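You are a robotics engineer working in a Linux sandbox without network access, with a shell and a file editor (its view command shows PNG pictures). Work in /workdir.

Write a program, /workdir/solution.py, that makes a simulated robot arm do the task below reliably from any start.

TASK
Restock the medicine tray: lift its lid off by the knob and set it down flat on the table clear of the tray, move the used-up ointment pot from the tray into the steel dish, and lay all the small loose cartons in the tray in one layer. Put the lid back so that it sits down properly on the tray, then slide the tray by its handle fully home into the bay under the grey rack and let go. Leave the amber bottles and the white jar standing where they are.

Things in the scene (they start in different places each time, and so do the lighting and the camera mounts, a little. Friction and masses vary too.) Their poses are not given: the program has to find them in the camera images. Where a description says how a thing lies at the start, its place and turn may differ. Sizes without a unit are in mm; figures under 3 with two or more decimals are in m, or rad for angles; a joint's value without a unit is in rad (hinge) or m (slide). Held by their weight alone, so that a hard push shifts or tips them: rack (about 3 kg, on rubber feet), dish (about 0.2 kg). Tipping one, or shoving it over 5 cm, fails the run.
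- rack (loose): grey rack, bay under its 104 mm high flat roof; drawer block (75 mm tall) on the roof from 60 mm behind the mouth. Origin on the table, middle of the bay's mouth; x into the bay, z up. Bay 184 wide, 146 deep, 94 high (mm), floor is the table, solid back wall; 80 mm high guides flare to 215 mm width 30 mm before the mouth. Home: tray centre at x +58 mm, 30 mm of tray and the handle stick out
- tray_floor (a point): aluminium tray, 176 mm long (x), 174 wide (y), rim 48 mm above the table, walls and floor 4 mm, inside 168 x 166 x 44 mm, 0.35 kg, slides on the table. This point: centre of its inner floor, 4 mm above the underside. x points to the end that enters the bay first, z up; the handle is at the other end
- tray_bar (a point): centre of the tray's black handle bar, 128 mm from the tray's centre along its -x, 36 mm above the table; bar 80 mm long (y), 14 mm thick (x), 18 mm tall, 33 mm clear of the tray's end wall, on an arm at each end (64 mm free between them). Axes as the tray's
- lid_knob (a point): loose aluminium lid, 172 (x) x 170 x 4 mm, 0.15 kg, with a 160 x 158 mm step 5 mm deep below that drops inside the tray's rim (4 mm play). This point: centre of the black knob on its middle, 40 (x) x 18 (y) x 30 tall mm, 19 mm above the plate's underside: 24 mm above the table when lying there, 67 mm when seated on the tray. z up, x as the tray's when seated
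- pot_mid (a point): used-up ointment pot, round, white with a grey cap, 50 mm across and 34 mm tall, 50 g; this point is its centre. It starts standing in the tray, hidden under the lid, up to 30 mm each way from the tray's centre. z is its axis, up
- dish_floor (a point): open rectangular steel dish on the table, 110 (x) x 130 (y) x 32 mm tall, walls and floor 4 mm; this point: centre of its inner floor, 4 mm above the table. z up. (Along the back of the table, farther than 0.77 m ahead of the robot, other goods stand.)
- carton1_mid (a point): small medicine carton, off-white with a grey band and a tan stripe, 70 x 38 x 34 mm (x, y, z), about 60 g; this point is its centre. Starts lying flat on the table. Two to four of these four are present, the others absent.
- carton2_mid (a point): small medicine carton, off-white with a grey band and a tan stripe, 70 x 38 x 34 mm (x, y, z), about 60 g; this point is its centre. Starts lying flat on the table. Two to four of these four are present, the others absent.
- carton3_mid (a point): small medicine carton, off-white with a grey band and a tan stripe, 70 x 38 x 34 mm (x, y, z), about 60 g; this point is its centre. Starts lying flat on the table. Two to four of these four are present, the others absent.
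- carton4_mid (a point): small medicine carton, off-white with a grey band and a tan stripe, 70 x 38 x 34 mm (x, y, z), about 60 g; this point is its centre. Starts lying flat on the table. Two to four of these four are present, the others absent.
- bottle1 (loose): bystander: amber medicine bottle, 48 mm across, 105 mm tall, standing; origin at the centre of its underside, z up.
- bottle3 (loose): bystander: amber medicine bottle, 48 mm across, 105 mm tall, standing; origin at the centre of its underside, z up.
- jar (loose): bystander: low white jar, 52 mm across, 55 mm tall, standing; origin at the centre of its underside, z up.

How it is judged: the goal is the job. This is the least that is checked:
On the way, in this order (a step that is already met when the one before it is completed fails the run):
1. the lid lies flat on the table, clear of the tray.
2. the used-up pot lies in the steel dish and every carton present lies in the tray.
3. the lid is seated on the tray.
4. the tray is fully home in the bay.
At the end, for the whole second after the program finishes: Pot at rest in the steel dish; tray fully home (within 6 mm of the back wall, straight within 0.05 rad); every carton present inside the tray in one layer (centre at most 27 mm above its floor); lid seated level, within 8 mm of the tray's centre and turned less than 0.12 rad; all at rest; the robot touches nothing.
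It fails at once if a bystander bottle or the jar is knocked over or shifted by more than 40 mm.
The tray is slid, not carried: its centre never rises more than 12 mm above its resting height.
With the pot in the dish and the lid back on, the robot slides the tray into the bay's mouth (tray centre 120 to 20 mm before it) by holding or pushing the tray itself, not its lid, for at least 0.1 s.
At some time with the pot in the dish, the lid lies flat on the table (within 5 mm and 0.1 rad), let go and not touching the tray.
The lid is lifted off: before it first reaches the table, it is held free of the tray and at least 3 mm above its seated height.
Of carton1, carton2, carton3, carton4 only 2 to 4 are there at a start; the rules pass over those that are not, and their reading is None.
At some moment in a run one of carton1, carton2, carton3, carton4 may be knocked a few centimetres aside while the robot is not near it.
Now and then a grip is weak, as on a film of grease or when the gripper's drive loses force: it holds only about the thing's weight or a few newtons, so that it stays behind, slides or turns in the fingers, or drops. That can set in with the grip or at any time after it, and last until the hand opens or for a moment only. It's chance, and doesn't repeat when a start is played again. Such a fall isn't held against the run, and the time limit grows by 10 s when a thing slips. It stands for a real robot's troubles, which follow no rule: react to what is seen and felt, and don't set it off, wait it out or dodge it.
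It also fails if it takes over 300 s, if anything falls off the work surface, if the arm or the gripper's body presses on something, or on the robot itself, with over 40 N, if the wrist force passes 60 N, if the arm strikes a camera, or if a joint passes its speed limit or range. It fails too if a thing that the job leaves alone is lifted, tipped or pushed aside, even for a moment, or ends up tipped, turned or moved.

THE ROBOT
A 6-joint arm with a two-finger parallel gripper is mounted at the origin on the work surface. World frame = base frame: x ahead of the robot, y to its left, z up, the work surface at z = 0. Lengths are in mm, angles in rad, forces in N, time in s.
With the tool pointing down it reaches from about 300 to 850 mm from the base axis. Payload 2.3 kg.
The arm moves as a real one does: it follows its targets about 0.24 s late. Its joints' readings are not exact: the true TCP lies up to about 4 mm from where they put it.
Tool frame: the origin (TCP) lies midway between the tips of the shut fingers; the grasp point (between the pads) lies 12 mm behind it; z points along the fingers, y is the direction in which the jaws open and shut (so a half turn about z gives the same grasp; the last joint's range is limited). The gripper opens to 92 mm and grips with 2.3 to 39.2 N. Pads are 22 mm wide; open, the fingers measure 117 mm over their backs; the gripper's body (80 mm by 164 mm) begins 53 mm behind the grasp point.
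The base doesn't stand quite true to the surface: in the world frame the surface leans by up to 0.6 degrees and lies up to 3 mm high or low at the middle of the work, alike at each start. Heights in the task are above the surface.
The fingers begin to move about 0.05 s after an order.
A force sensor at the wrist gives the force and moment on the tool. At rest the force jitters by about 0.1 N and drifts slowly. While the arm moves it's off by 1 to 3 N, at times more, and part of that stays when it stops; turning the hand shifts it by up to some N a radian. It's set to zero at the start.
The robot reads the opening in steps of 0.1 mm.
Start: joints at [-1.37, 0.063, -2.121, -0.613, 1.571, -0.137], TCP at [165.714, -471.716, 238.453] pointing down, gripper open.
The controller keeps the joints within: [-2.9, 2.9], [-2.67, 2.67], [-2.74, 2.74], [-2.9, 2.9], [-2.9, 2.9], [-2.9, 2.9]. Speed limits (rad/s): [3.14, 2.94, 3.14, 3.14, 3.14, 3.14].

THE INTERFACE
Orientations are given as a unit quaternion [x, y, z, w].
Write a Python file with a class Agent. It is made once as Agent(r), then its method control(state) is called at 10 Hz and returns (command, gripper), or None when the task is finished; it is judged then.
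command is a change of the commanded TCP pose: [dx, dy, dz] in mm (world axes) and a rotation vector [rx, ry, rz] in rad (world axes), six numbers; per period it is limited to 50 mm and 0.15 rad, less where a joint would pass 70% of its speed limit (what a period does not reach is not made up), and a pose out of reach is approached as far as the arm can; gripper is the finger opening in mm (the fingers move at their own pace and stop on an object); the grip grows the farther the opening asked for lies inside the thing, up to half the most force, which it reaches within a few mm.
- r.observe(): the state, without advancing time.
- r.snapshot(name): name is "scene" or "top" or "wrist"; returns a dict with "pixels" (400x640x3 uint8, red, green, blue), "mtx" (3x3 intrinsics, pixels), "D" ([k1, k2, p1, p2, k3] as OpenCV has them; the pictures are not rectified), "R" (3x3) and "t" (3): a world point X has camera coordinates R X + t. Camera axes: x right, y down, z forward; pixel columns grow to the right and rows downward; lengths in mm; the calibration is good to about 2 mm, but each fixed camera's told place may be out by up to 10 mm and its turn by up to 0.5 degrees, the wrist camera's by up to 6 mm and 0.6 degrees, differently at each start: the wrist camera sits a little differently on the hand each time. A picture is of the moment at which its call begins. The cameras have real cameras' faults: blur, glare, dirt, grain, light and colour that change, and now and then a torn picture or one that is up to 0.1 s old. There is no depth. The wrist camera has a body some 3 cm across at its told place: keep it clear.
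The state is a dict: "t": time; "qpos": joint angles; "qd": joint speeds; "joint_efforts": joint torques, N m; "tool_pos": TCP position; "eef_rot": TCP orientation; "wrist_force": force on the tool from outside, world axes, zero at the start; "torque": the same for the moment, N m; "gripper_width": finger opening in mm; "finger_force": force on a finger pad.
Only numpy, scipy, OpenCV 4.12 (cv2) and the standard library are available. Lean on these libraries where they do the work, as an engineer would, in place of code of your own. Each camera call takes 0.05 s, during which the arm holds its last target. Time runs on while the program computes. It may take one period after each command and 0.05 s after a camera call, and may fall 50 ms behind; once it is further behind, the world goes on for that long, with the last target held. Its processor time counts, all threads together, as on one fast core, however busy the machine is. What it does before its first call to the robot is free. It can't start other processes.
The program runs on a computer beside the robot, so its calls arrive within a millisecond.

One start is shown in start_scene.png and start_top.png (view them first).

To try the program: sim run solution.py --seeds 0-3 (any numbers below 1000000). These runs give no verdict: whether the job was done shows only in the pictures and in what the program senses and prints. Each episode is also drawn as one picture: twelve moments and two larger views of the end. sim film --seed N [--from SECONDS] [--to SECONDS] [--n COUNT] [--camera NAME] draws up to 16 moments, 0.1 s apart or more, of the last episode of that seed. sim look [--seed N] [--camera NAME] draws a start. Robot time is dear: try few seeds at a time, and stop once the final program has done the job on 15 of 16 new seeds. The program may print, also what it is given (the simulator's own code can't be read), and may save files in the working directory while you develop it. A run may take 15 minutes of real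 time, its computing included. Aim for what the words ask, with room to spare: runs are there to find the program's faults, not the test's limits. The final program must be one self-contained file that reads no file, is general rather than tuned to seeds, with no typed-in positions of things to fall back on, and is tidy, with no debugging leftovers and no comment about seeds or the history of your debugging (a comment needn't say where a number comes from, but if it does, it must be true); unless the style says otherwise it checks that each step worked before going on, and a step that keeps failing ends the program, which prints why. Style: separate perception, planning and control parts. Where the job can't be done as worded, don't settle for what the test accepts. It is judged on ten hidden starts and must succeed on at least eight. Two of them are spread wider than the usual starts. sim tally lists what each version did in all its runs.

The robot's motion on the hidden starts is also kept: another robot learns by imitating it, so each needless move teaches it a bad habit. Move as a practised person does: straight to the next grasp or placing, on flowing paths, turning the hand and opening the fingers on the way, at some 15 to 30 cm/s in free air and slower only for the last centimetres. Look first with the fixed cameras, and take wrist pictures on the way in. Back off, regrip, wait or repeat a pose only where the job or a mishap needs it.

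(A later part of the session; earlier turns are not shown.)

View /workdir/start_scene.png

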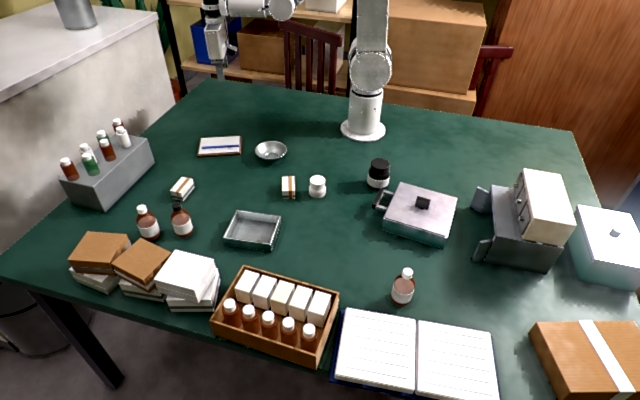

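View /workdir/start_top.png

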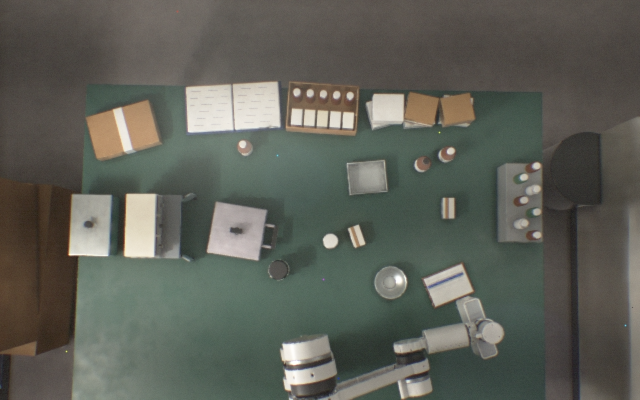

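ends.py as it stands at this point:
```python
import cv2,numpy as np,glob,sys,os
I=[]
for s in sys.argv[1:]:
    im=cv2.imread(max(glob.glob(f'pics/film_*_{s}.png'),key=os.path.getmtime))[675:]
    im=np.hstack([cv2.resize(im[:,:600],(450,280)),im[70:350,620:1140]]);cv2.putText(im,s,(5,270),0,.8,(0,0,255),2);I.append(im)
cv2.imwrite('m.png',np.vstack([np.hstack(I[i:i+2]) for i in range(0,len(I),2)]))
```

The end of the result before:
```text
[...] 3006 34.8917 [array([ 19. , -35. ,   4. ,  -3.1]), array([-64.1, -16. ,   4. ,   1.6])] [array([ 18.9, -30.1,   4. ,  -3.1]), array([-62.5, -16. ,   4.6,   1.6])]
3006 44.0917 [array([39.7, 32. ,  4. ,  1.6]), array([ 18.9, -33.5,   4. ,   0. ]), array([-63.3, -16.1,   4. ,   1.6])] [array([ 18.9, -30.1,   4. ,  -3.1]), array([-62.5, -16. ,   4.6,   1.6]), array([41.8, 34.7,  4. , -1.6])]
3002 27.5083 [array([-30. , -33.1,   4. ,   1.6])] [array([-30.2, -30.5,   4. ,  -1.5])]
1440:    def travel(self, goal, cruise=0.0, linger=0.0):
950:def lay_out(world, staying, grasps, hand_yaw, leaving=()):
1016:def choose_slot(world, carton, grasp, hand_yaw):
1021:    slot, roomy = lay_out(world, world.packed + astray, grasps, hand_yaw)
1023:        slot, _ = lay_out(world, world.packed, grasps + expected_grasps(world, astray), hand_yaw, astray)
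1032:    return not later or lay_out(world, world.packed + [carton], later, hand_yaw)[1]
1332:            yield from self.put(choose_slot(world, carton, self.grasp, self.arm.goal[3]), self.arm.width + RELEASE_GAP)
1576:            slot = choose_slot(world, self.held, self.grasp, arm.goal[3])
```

```bash
cd /workdir && md5sum solution.py; sim run solution.py --seeds 4000-4007 | sed 's/(forces.*limit)//'; python3 ends.py 4000 4001 4002 4003 4004 4005 4006 4007
```

View /workdir/m.png

```text
47edfb8cc78750239e16624ed496da89  solution.py
seed 4000: ran (63.69 s, 0.69 s of it while the program computed)
  peaks : {'wrist_N': 13.02, 'joint_speed': 0.38}
  printed:
    Done: the tray is restocked and home.
seed 4001: ran (55.19 s, 0.74 s of it while the program computed)
  peaks : {'wrist_N': 10.68, 'joint_speed': 0.38}
  printed:
    35.1 s: the grip on the carton is failing; gripping it again.
    Done: the tray is restocked and home.
seed 4002: ran (54.08 s, 0.53 s of it while the program computed)
  peaks : {'wrist_N': 16.83, 'joint_speed': 0.44}
  printed:
    Done: the tray is restocked and home.
seed 4003: ran (46.86 s, 0.71 s of it while the program computed)
  peaks : {'wrist_N': 16.11, 'joint_speed': 0.48}
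  printed:
    Done: the tray is restocked and home.
seed 4004: ran (47.65 s, 0.65 s of it while the program computed)
  peaks : {'wrist_N': 14.35, 'joint_speed': 0.42}
  printed:
    Done: the tray is restocked and home.
seed 4005: ran (66.4 s, 0.75 s of it while the program computed)
  peaks : {'wrist_N': 12.69, 'joint_speed': 0.45}
  printed:
    Done: the tray is restocked and home.
seed 4006: ran (54.88 s, 0.82 s of it while the program computed)
  peaks : {'wrist_N': 10.9, 'joint_speed': 0.44}
  printed:
    Done: the tray is restocked and home.
seed 4007: ran (54.48 s, 0.83 s of it while the program computed)
  peaks : {'wrist_N': 12.88, 'joint_speed': 0.42}
  printed:
    Done: the tray is restocked and home.
seed 4000 drawn, picture: /workdir/pics/film_95_4000.png
seed 4001 drawn, picture: /workdir/pics/film_95_4001.png
seed 4002 drawn, picture: /workdir/pics/film_95_4002.png
seed 4003 drawn, picture: /workdir/pics/film_95_4003.png
seed 4004 drawn, picture: /workdir/pics/film_95_4004.png
seed 4005 drawn, picture: /workdir/pics/film_95_4005.png
seed 4006 drawn, picture: /workdir/pics/film_95_4006.png
seed 4007 drawn, picture: /workdir/pics/film_95_4007.png
8 run
```

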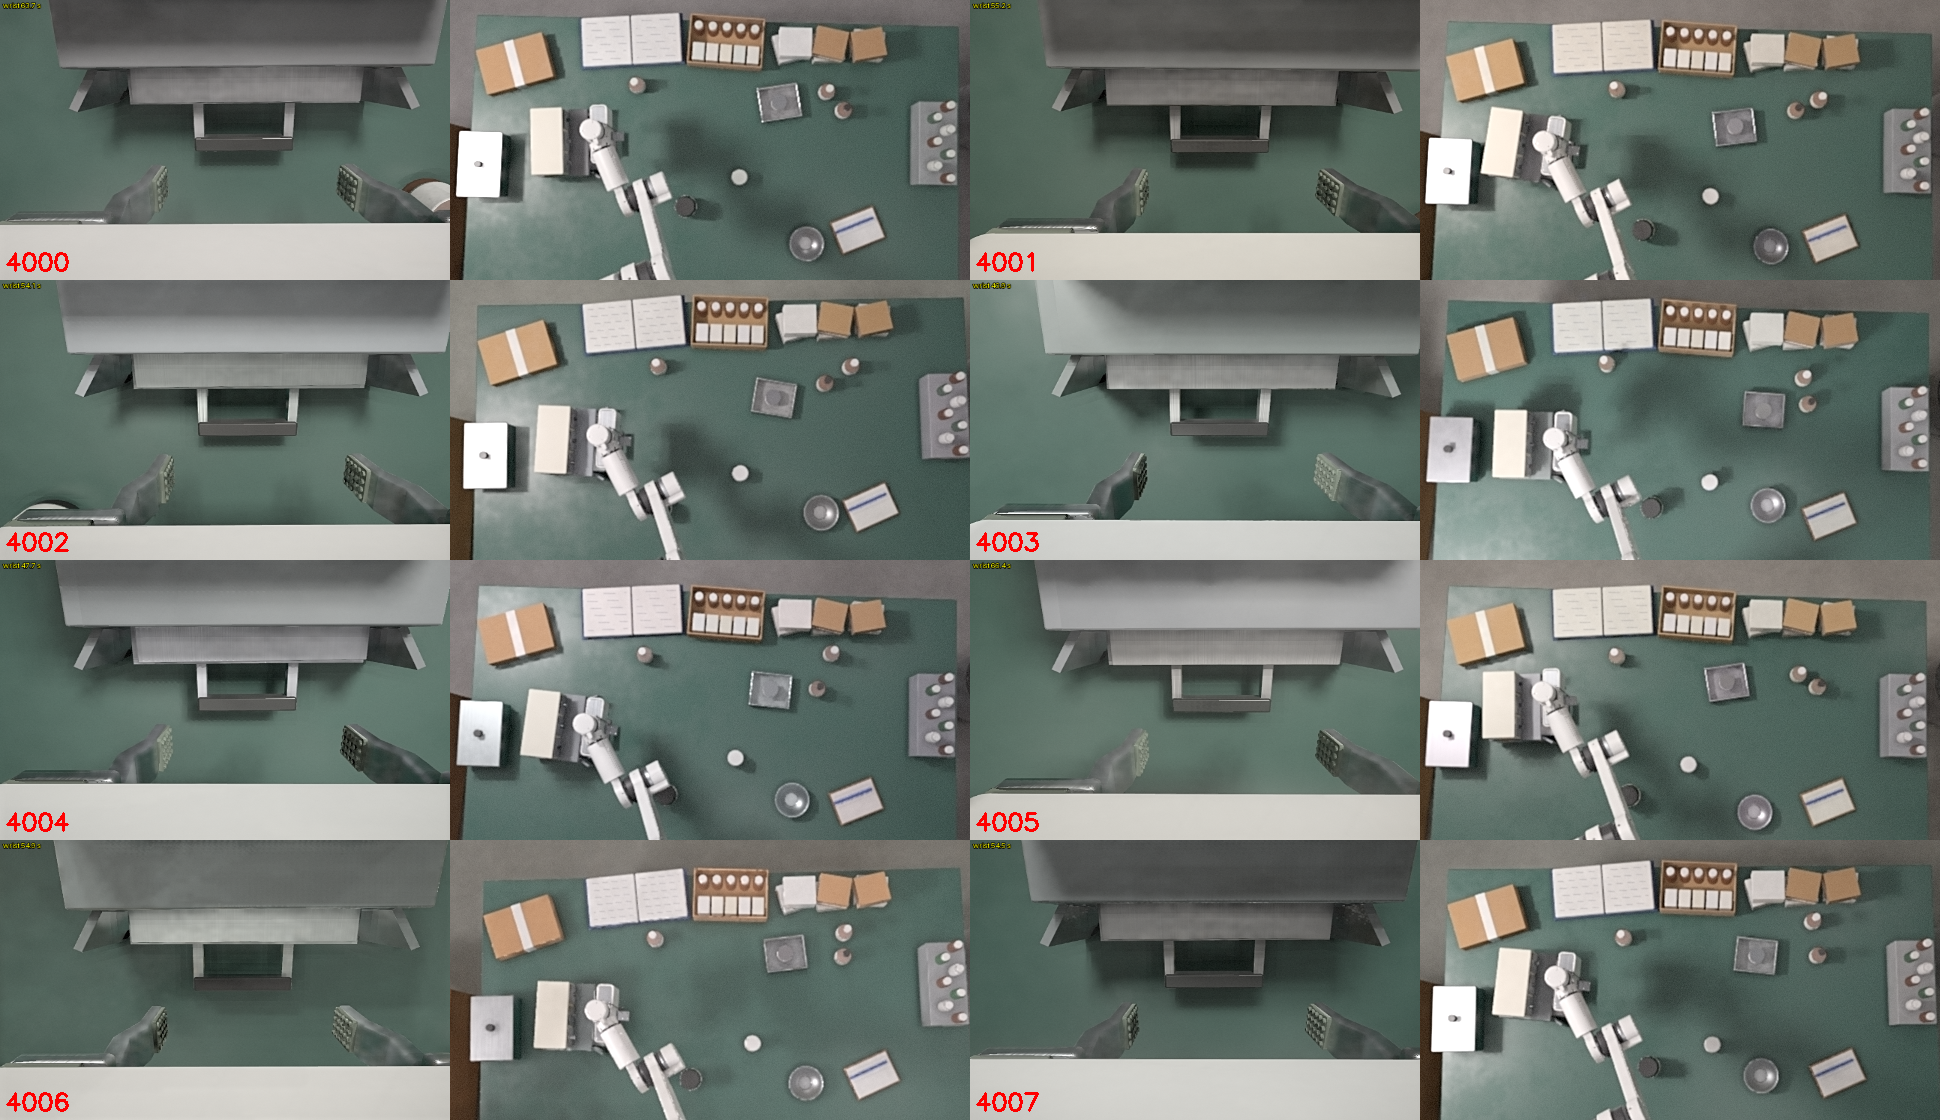

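```bash
cd /workdir && sim run solution.py --seeds 4008-4015 | sed 's/(forces.*limit)//'; python3 ends.py 4008 4009 4010 4011 4012 4013 4014 4015
```

View /workdir/m.png

```text
seed 4008: ran (54.84 s, 0.64 s of it while the program computed)
  peaks : {'wrist_N': 13.73, 'joint_speed': 0.43}
  printed:
    Done: the tray is restocked and home.
seed 4009: ran (66.08 s, 0.78 s of it while the program computed)
  peaks : {'wrist_N': 11.75, 'joint_speed': 0.45}
  printed:
    19.8 s: the grip on the carton is failing; gripping it again.
    Done: the tray is restocked and home.
seed 4010: ran (80.88 s, 0.68 s of it while the program computed)
  peaks : {'wrist_N': 18.78, 'joint_speed': 0.41}
  printed:
    55.3 s, trying to slide the tray home: it stopped short of the back wall.
    61.6 s, trying to slide the tray home: it stopped short of the back wall.
    67.5 s, trying to slide the tray home: it stopped short of the back wall.
    73.4 s, trying to slide the tray home: it stopped short of the back wall.
    79.5 s, trying to slide the tray home: it stopped short of the back wall.
    Stopped: could not slide the tray home in 5 tries.
seed 4011: ran (71.34 s, 0.54 s of it while the program computed)
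  peaks : {'wrist_N': 13.36, 'joint_speed': 0.46}
  printed:
    63.1 s, trying to slide the tray home: it stopped short of the back wall.
    Done: the tray is restocked and home.
seed 4012: ran (53.78 s, 0.47 s of it while the program computed)
  peaks : {'wrist_N': 12.64, 'joint_speed': 0.45}
  printed:
    Done: the tray is restocked and home.
seed 4013: ran (58.49 s, 0.94 s of it while the program computed)
  peaks : {'wrist_N': 11.22, 'joint_speed': 0.49}
  printed:
    13.1 s: the grip on the pot is failing; gripping it again.
    52.2 s: the grip on the tray is failing; gripping it again.
    Done: the tray is restocked and home.
seed 4014: ran (49.63 s, 0.53 s of it while the program computed)
  peaks : {'wrist_N': 12.59, 'joint_speed': 0.48}
  printed:
    12.7 s: the grip on the pot is failing; gripping it again.
    Done: the tray is restocked and home.
seed 4015: ran (48.84 s, 0.54 s of it while the program computed)
  peaks : {'wrist_N': 11.3, 'joint_speed': 0.41}
  printed:
    36.7 s: the grip on the lid is failing; gripping it again.
    Done: the tray is restocked and home.
seed 4008 drawn, picture: /workdir/pics/film_103_4008.png
seed 4009 drawn, picture: /workdir/pics/film_103_4009.png
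seed 4010 drawn, picture: /workdir/pics/film_103_4010.png
seed 4011 drawn, picture: /workdir/pics/film_103_4011.png
seed 4012 drawn, picture: /workdir/pics/film_103_4012.png
seed 4013 drawn, picture: /workdir/pics/film_103_4013.png
seed 4014 drawn, picture: /workdir/pics/film_103_4014.png
seed 4015 drawn, picture: /workdir/pics/film_103_4015.png
8 run
```

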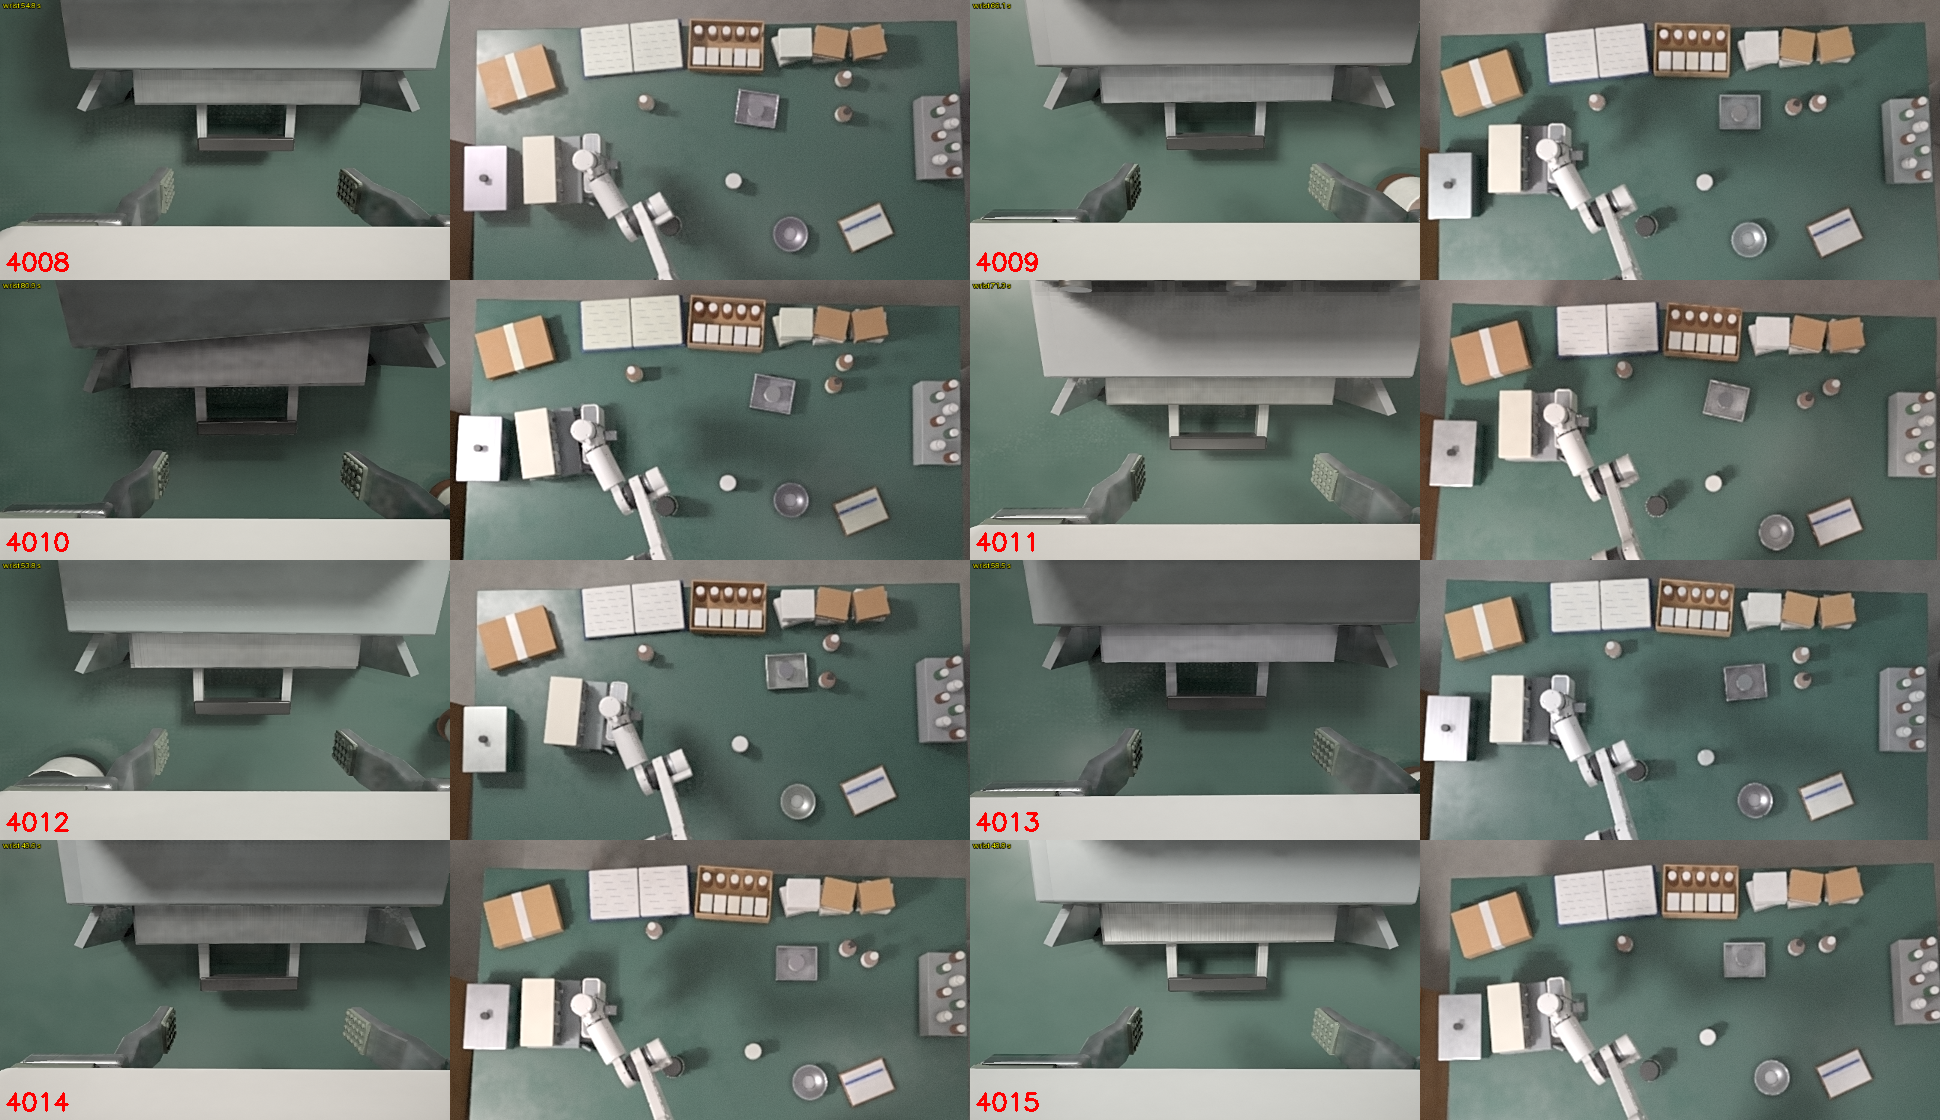

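```bash
cd /workdir && cp $(sim film --seed 4011 --from 56.3 --to 71.3 --n 16 --camera wrist| cut -d' ' -f2) a.png; cp $(sim film --seed 4010 --from 48 --to 63 --n 16 --camera wrist| cut -d' ' -f2) b.png; for s in 4011 4010; do cp $(sim film --seed $s --from 0 --to 71.3 --n 2 --camera top| cut -d' ' -f2) t$s.png; done; python3 - <<'E'
import cv2,numpy as np
I=[cv2.imread(f't{s}.png') for s in (4011,4010)];print(I[0].shape)
cv2.imwrite('c.png',cv2.resize(np.vstack(I),None,fx=1.6,fy=1.6,interpolation=cv2.INTER_CUBIC))
E
```

View /workdir/a.png

View /workdir/b.png

View /workdir/c.png

```text
(450, 1200, 3)
```

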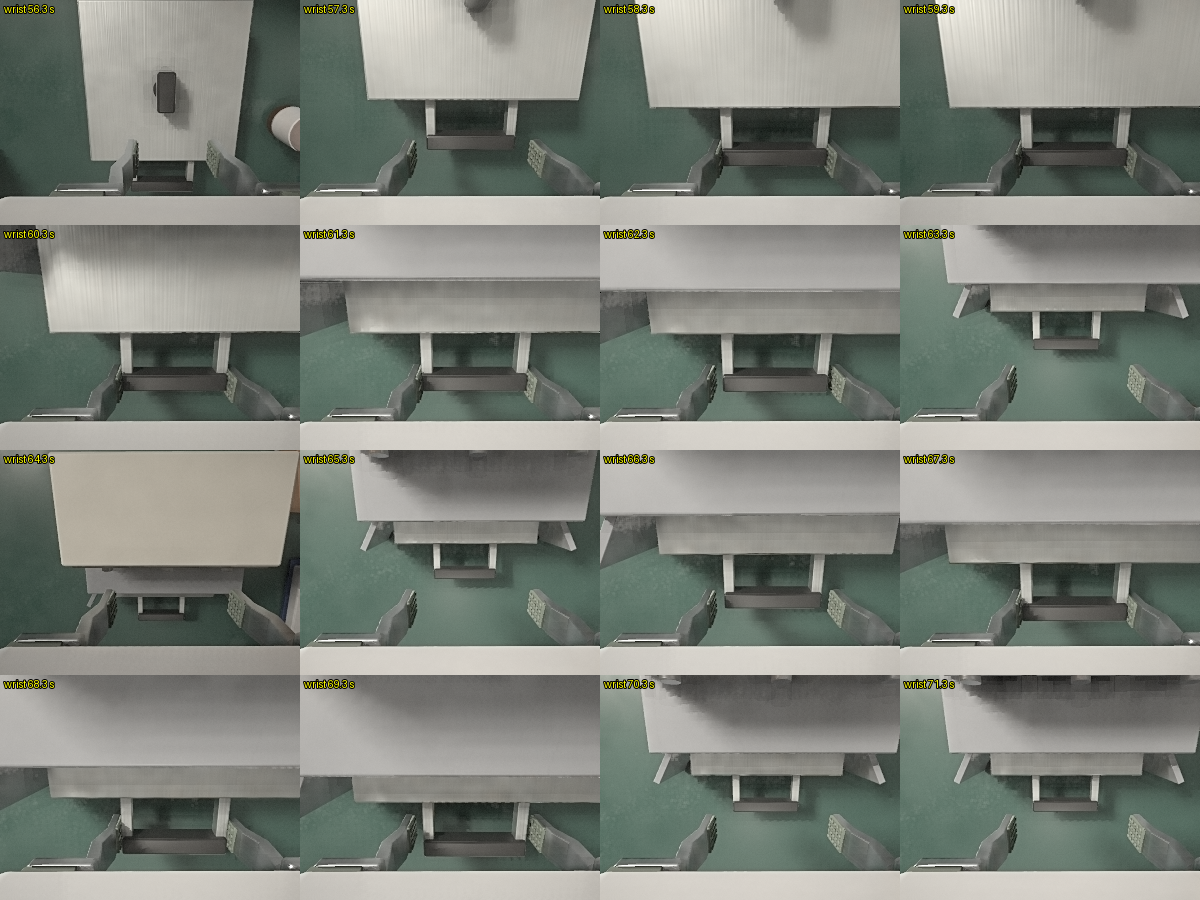

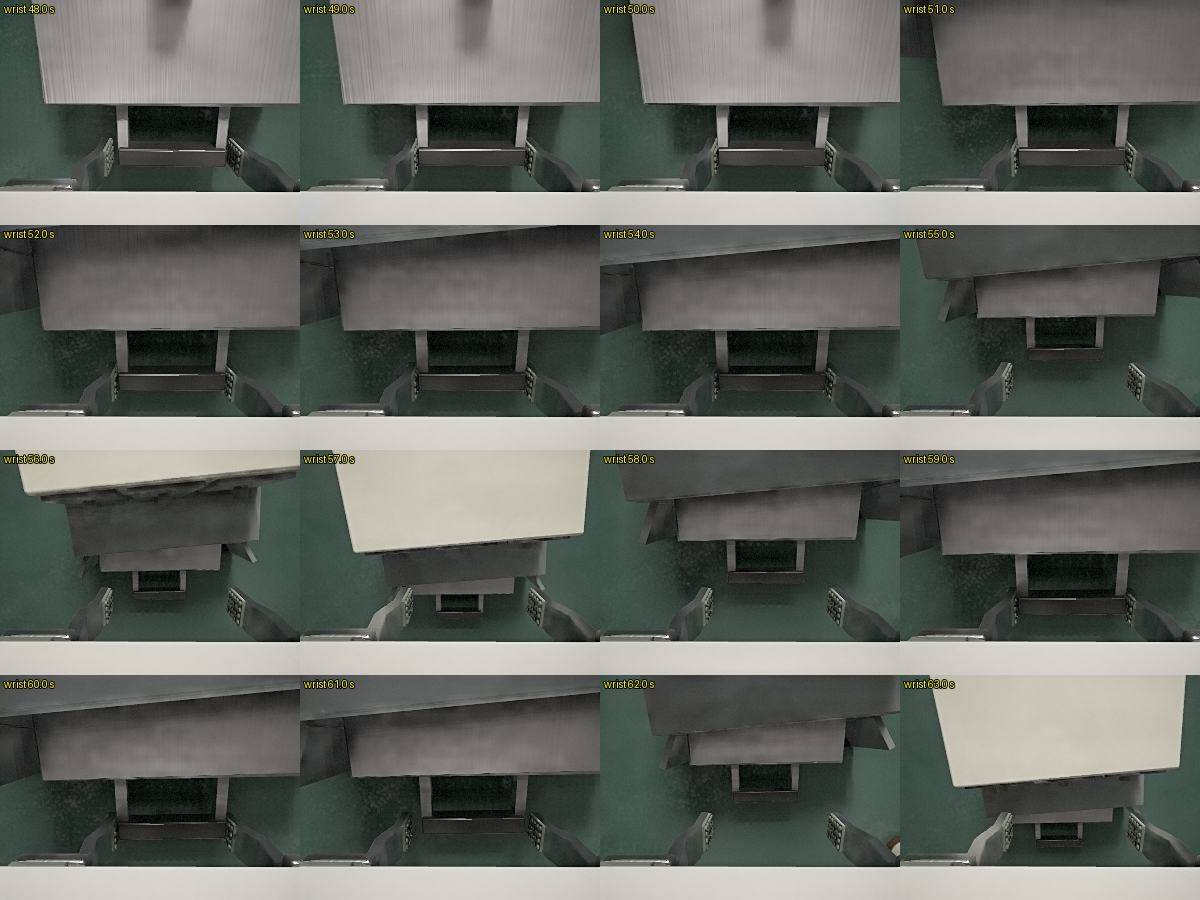

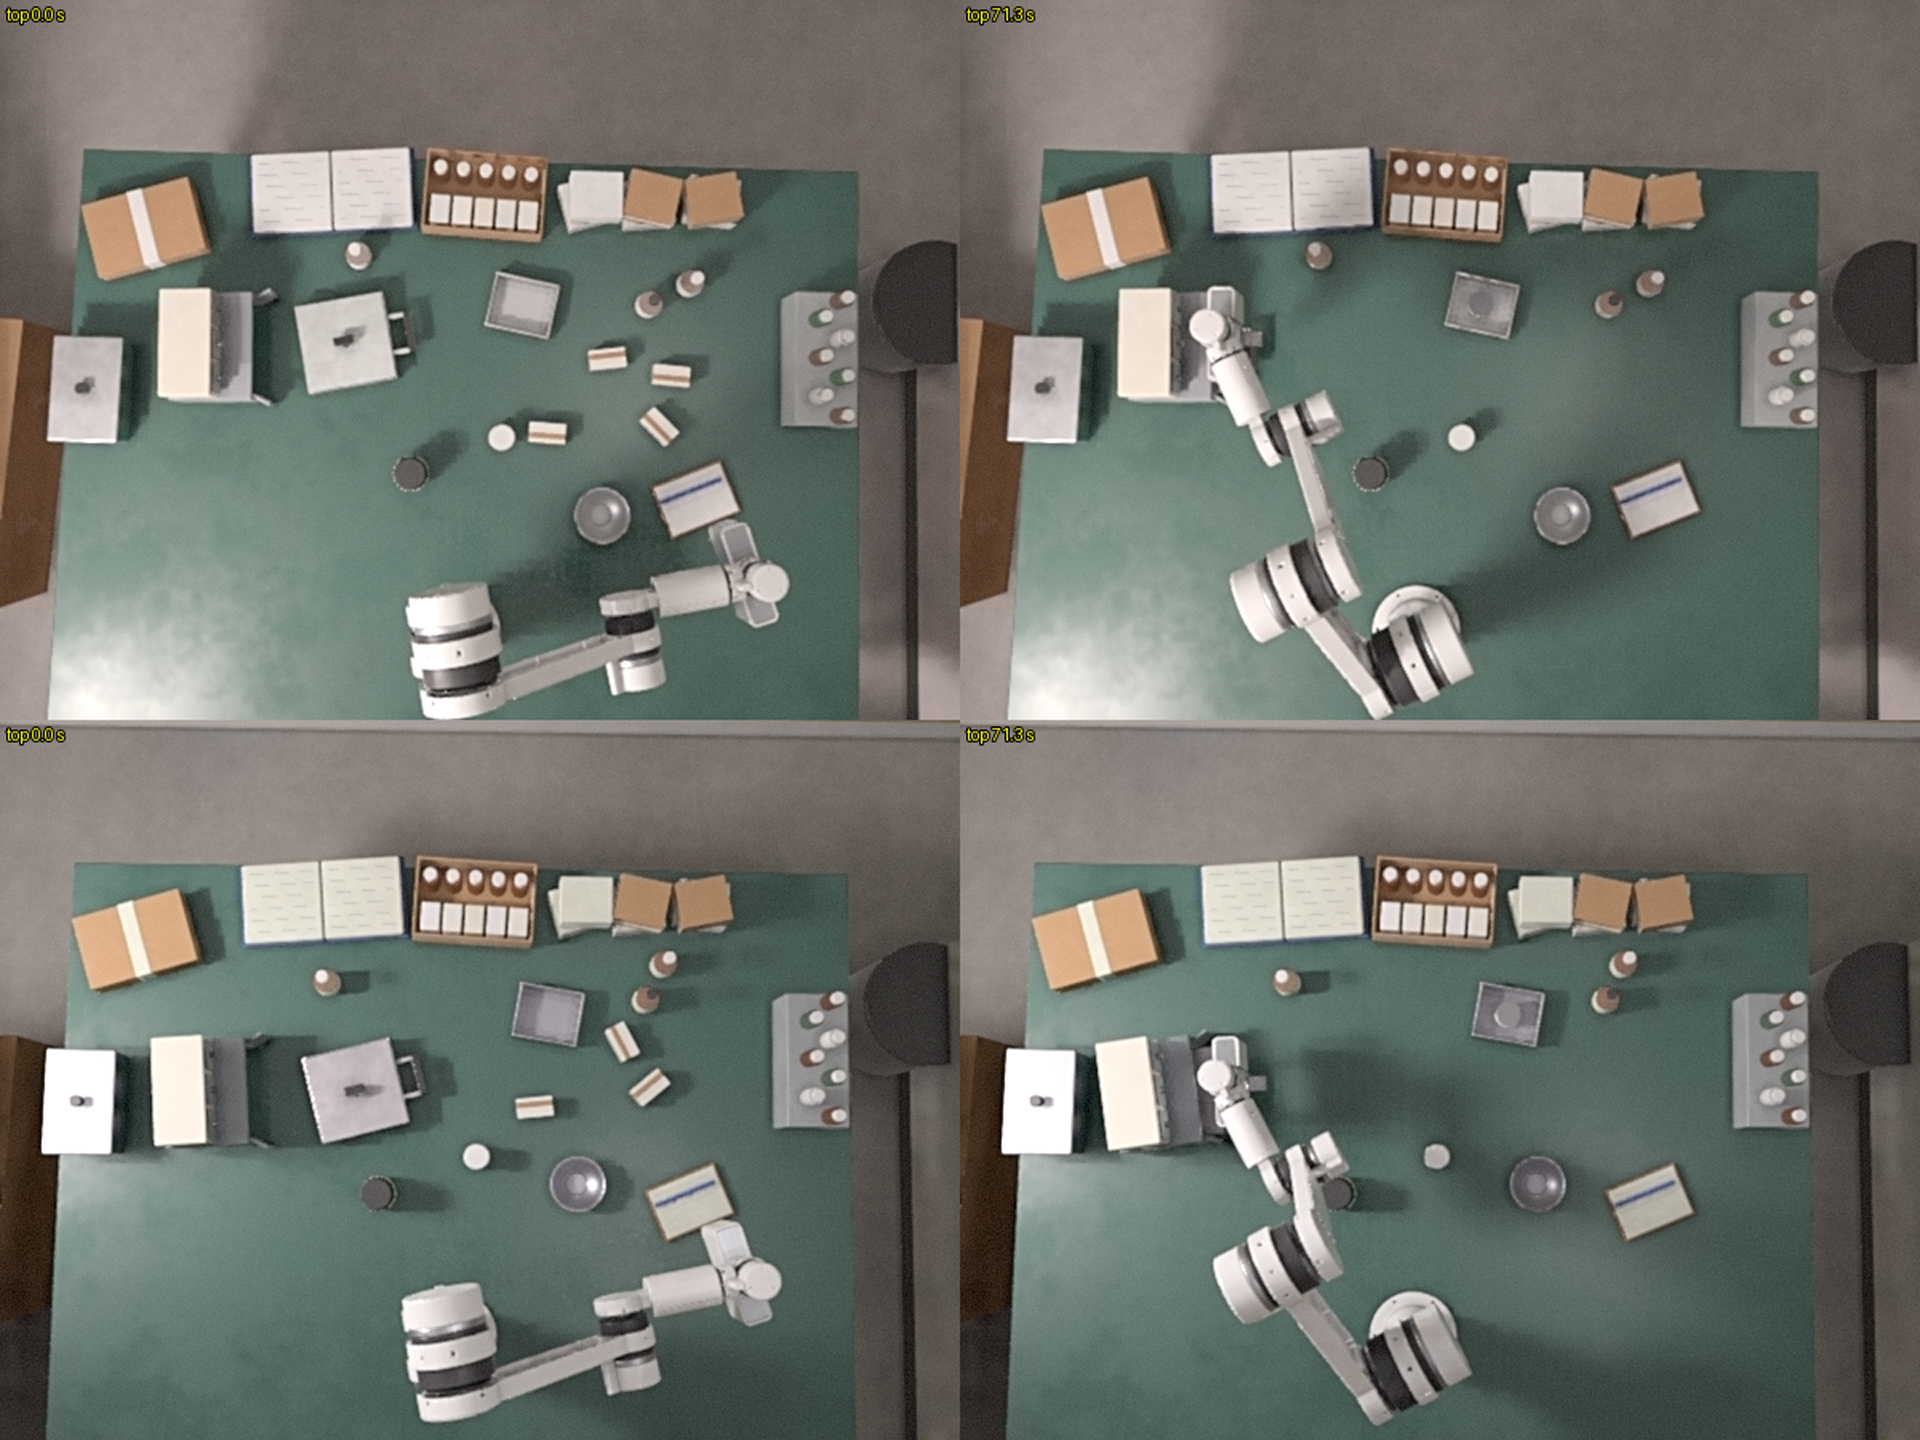

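```bash
cd /workdir && cp $(sim film --seed 4010 --from 48.8 --to 54.8 --n 16 --camera scene| cut -d' ' -f2) a.png; cp $(sim film --seed 4010 --from 49.8 --to 54.3 --n 16 --camera wrist| cut -d' ' -f2) b.png
for p in 4000:63.6 4001:55.1 4002:54 4003:46.8 4004:47.6 4005:66.3 4006:54.8 4007:54.4 4008:54.8 4009:66 4010:80.8 4011:71.3 4012:53.7 4013:58.4 4014:49.6 4015:48.8; do s=${p%:*}; cp $(sim film --seed $s --from 0 --to ${p#*:} --n 2 --camera top| cut -d' ' -f2) t$s.png; done
python3 - <<'E'
import cv2,numpy as np
I=[]
for s in range(4000,4016):
    g=cv2.imread(f't{s}.png')[...,2].astype('f4');a,b=g[60:380,:600],g[60:380,600:];b=b*np.median(a)/np.median(b)
    im=np.clip(np.dstack([b,b,a]),0,255).astype('u1');cv2.putText(im,str(s),(5,310),0,.8,(0,255,255),2);I.append(im[:,10:530])
cv2.imwrite('c.png',np.vstack([np.hstack(I[i:i+4]) for i in range(0,16,4)]))
im=cv2.imread('a.png');h,w=225,300
cv2.imwrite('a.png',np.vstack([np.hstack([cv2.resize(im[i*h+70:i*h+180,j*w+150:j*w+300],None,fx=3,fy=3,interpolation=cv2.INTER_CUBIC) for j in range(4)]) for i in range(4)]))
E
sim tally | tail -8; md5sum solution.py; grep -n -i "seed\|debug\|open(" solution.py
```

View /workdir/a.png

View /workdir/b.png

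View /workdir/c.png

```text
version 21, solution.py: 8 runs, on seeds 2000-2007; peak wrist force 13 N, highest fall 0 mm, largest shift of a thing to be left alone 0 mm
version 22, dbg.py: 2 runs, on seeds 2004,2007; peak wrist force 14 N, highest fall 0 mm, largest shift of a thing to be left alone 0 mm
version 23, dbg.py: 1 runs, on seeds 2007; peak wrist force 12 N, highest fall 0 mm, largest shift of a thing to be left alone 0 mm
version 24, solution.py: 8 runs, on seeds 3000-3007; peak wrist force 44 N, highest fall 2 mm, largest shift of a thing to be left alone 0 mm
version 25, dbg.py: 2 runs, on seeds 3002,3006; peak wrist force 45 N, highest fall 2 mm, largest shift of a thing to be left alone 0 mm
version 26, dbg.py: 1 runs, on seeds 3006; peak wrist force 12 N, highest fall 0 mm, largest shift of a thing to be left alone 0 mm
version 27, dbg.py: 1 runs, on seeds 2004; peak wrist force 12 N, highest fall 0 mm, largest shift of a thing to be left alone 0 mm
version 28, solution.py as it stands: 16 runs, on seeds 4000-4015; peak wrist force 19 N, highest fall 0 mm, largest shift of a thing to be left alone 0 mm
47edfb8cc78750239e16624ed496da89  solution.py
```

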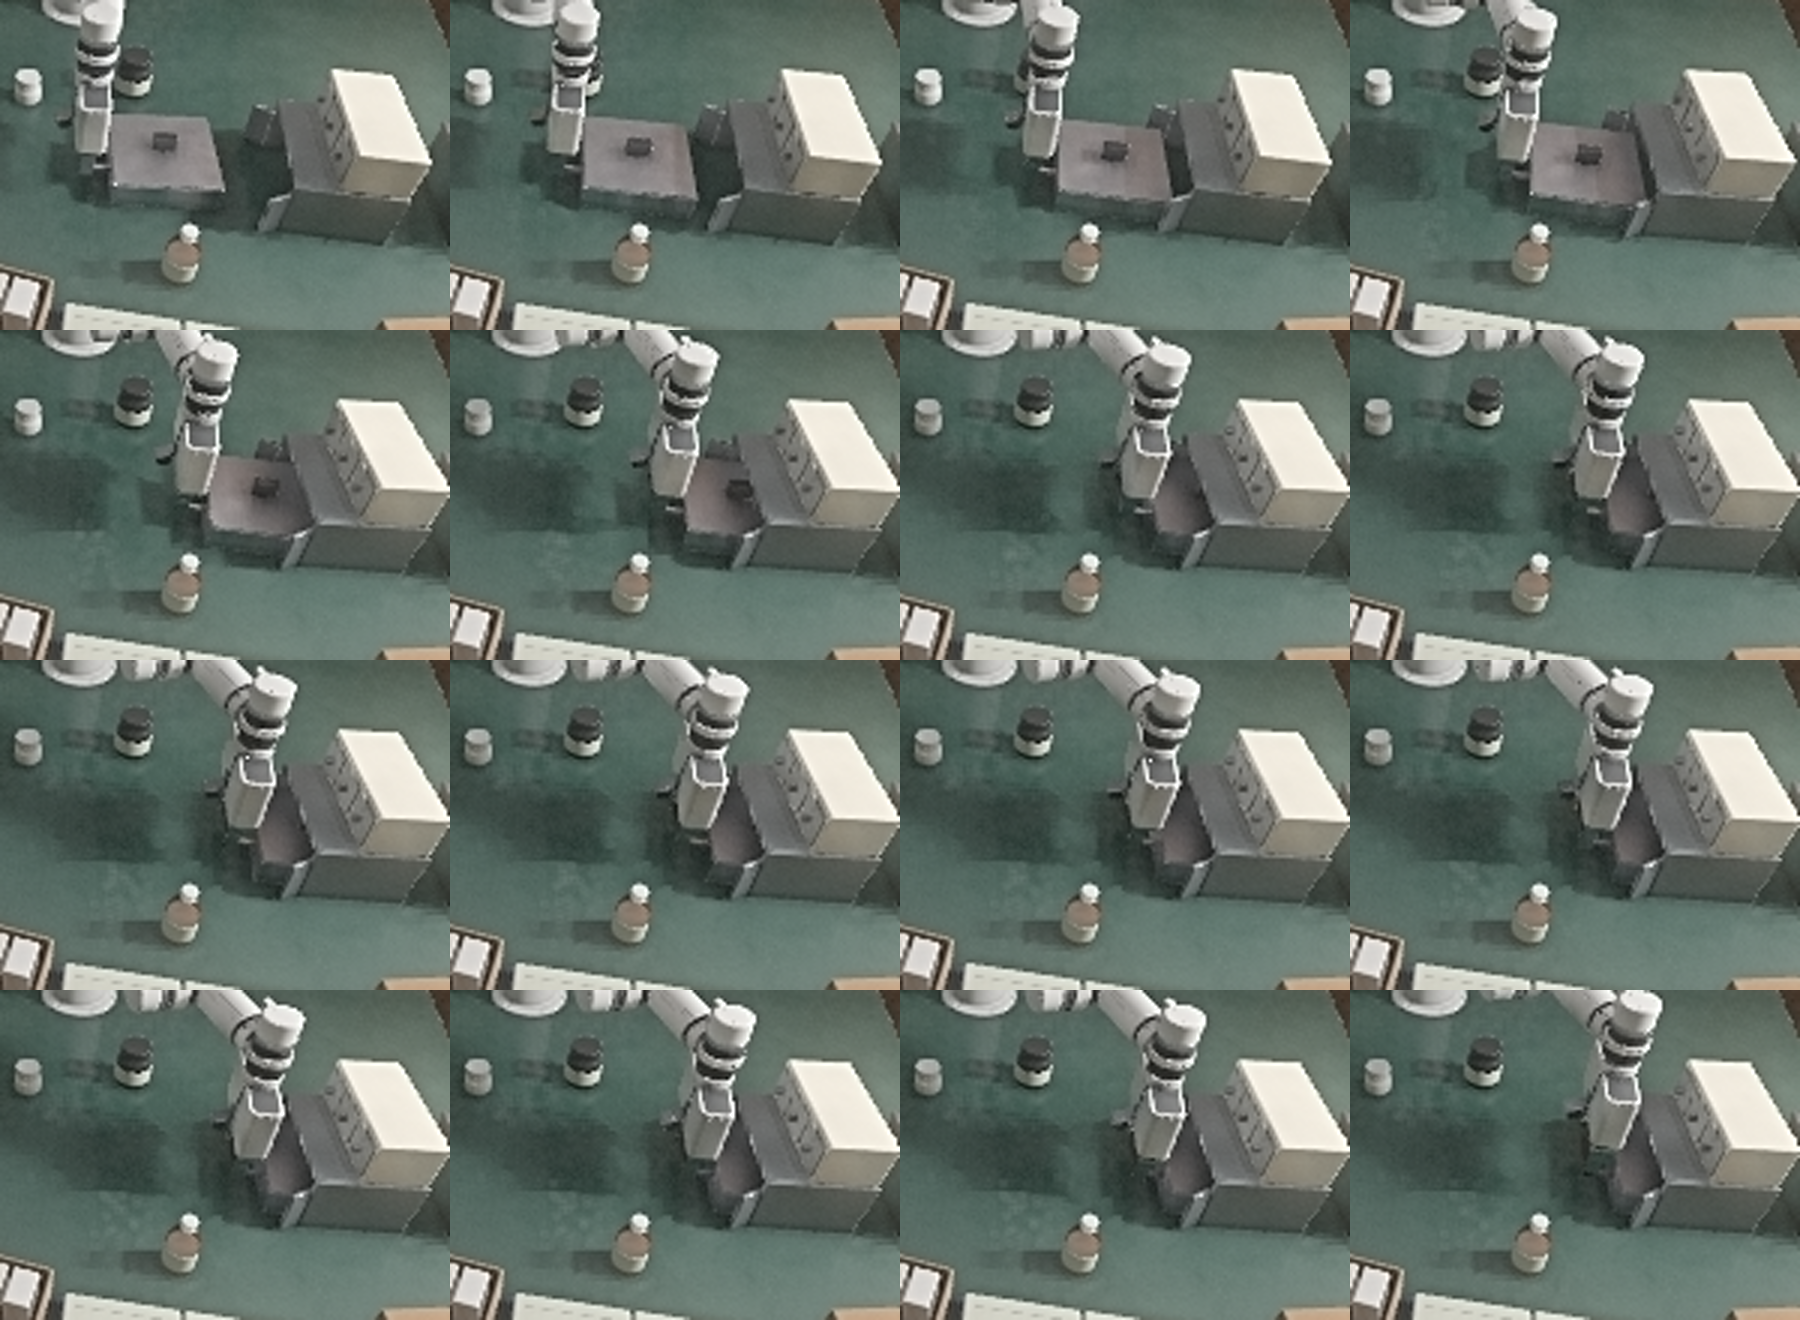

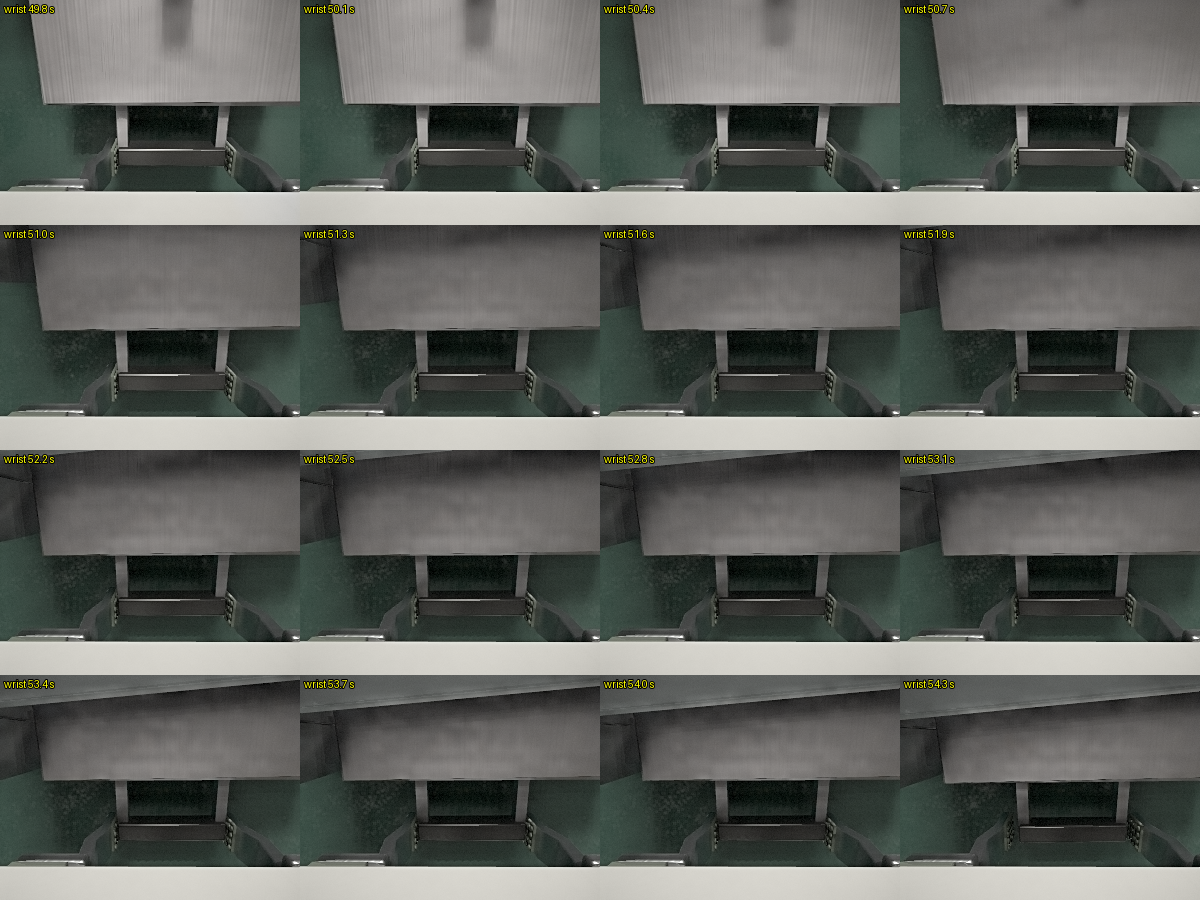

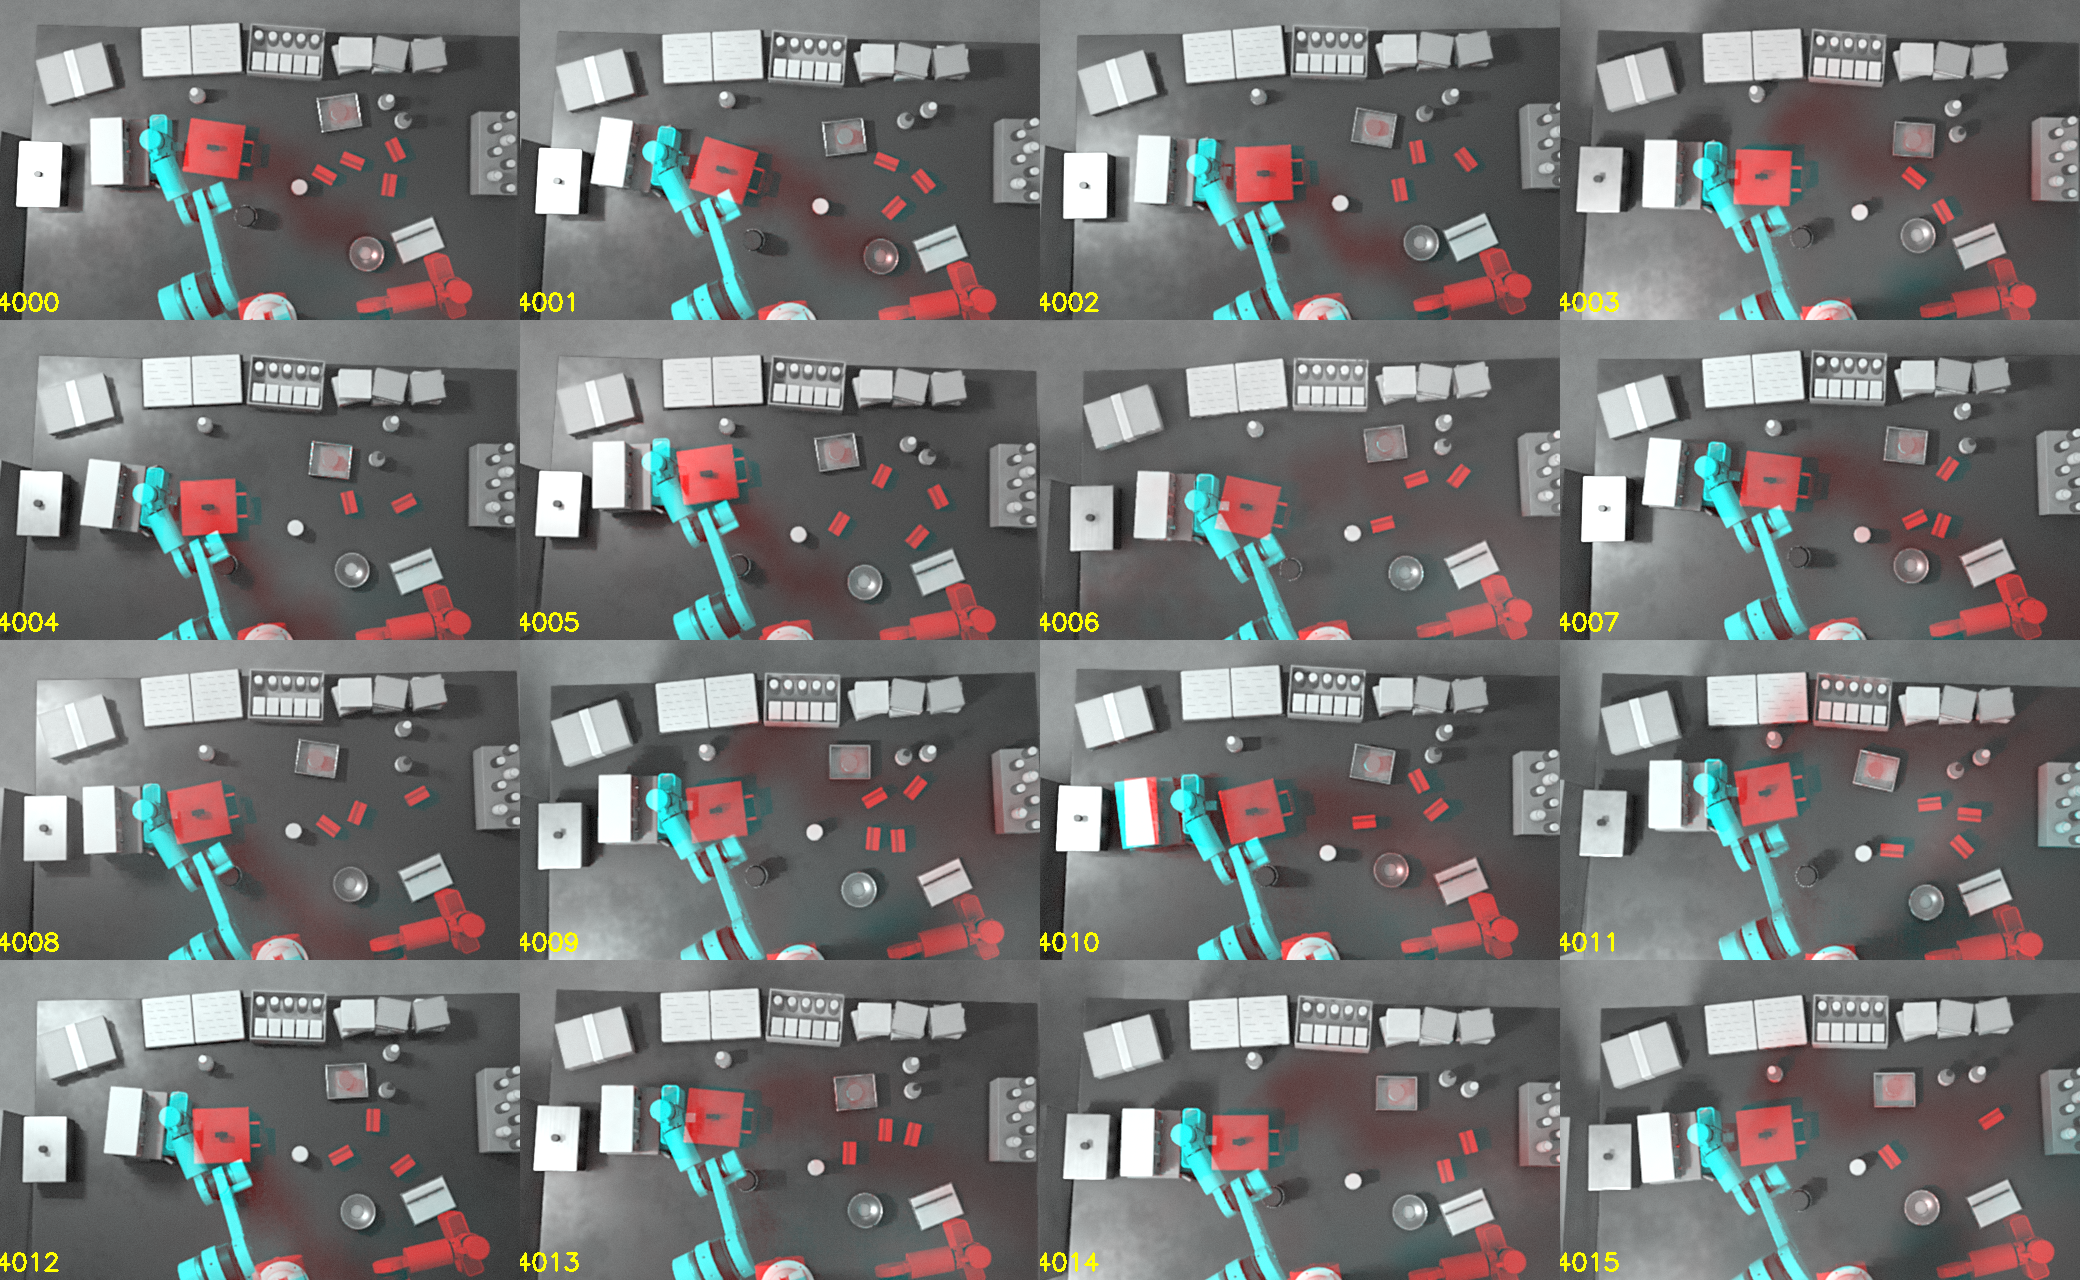

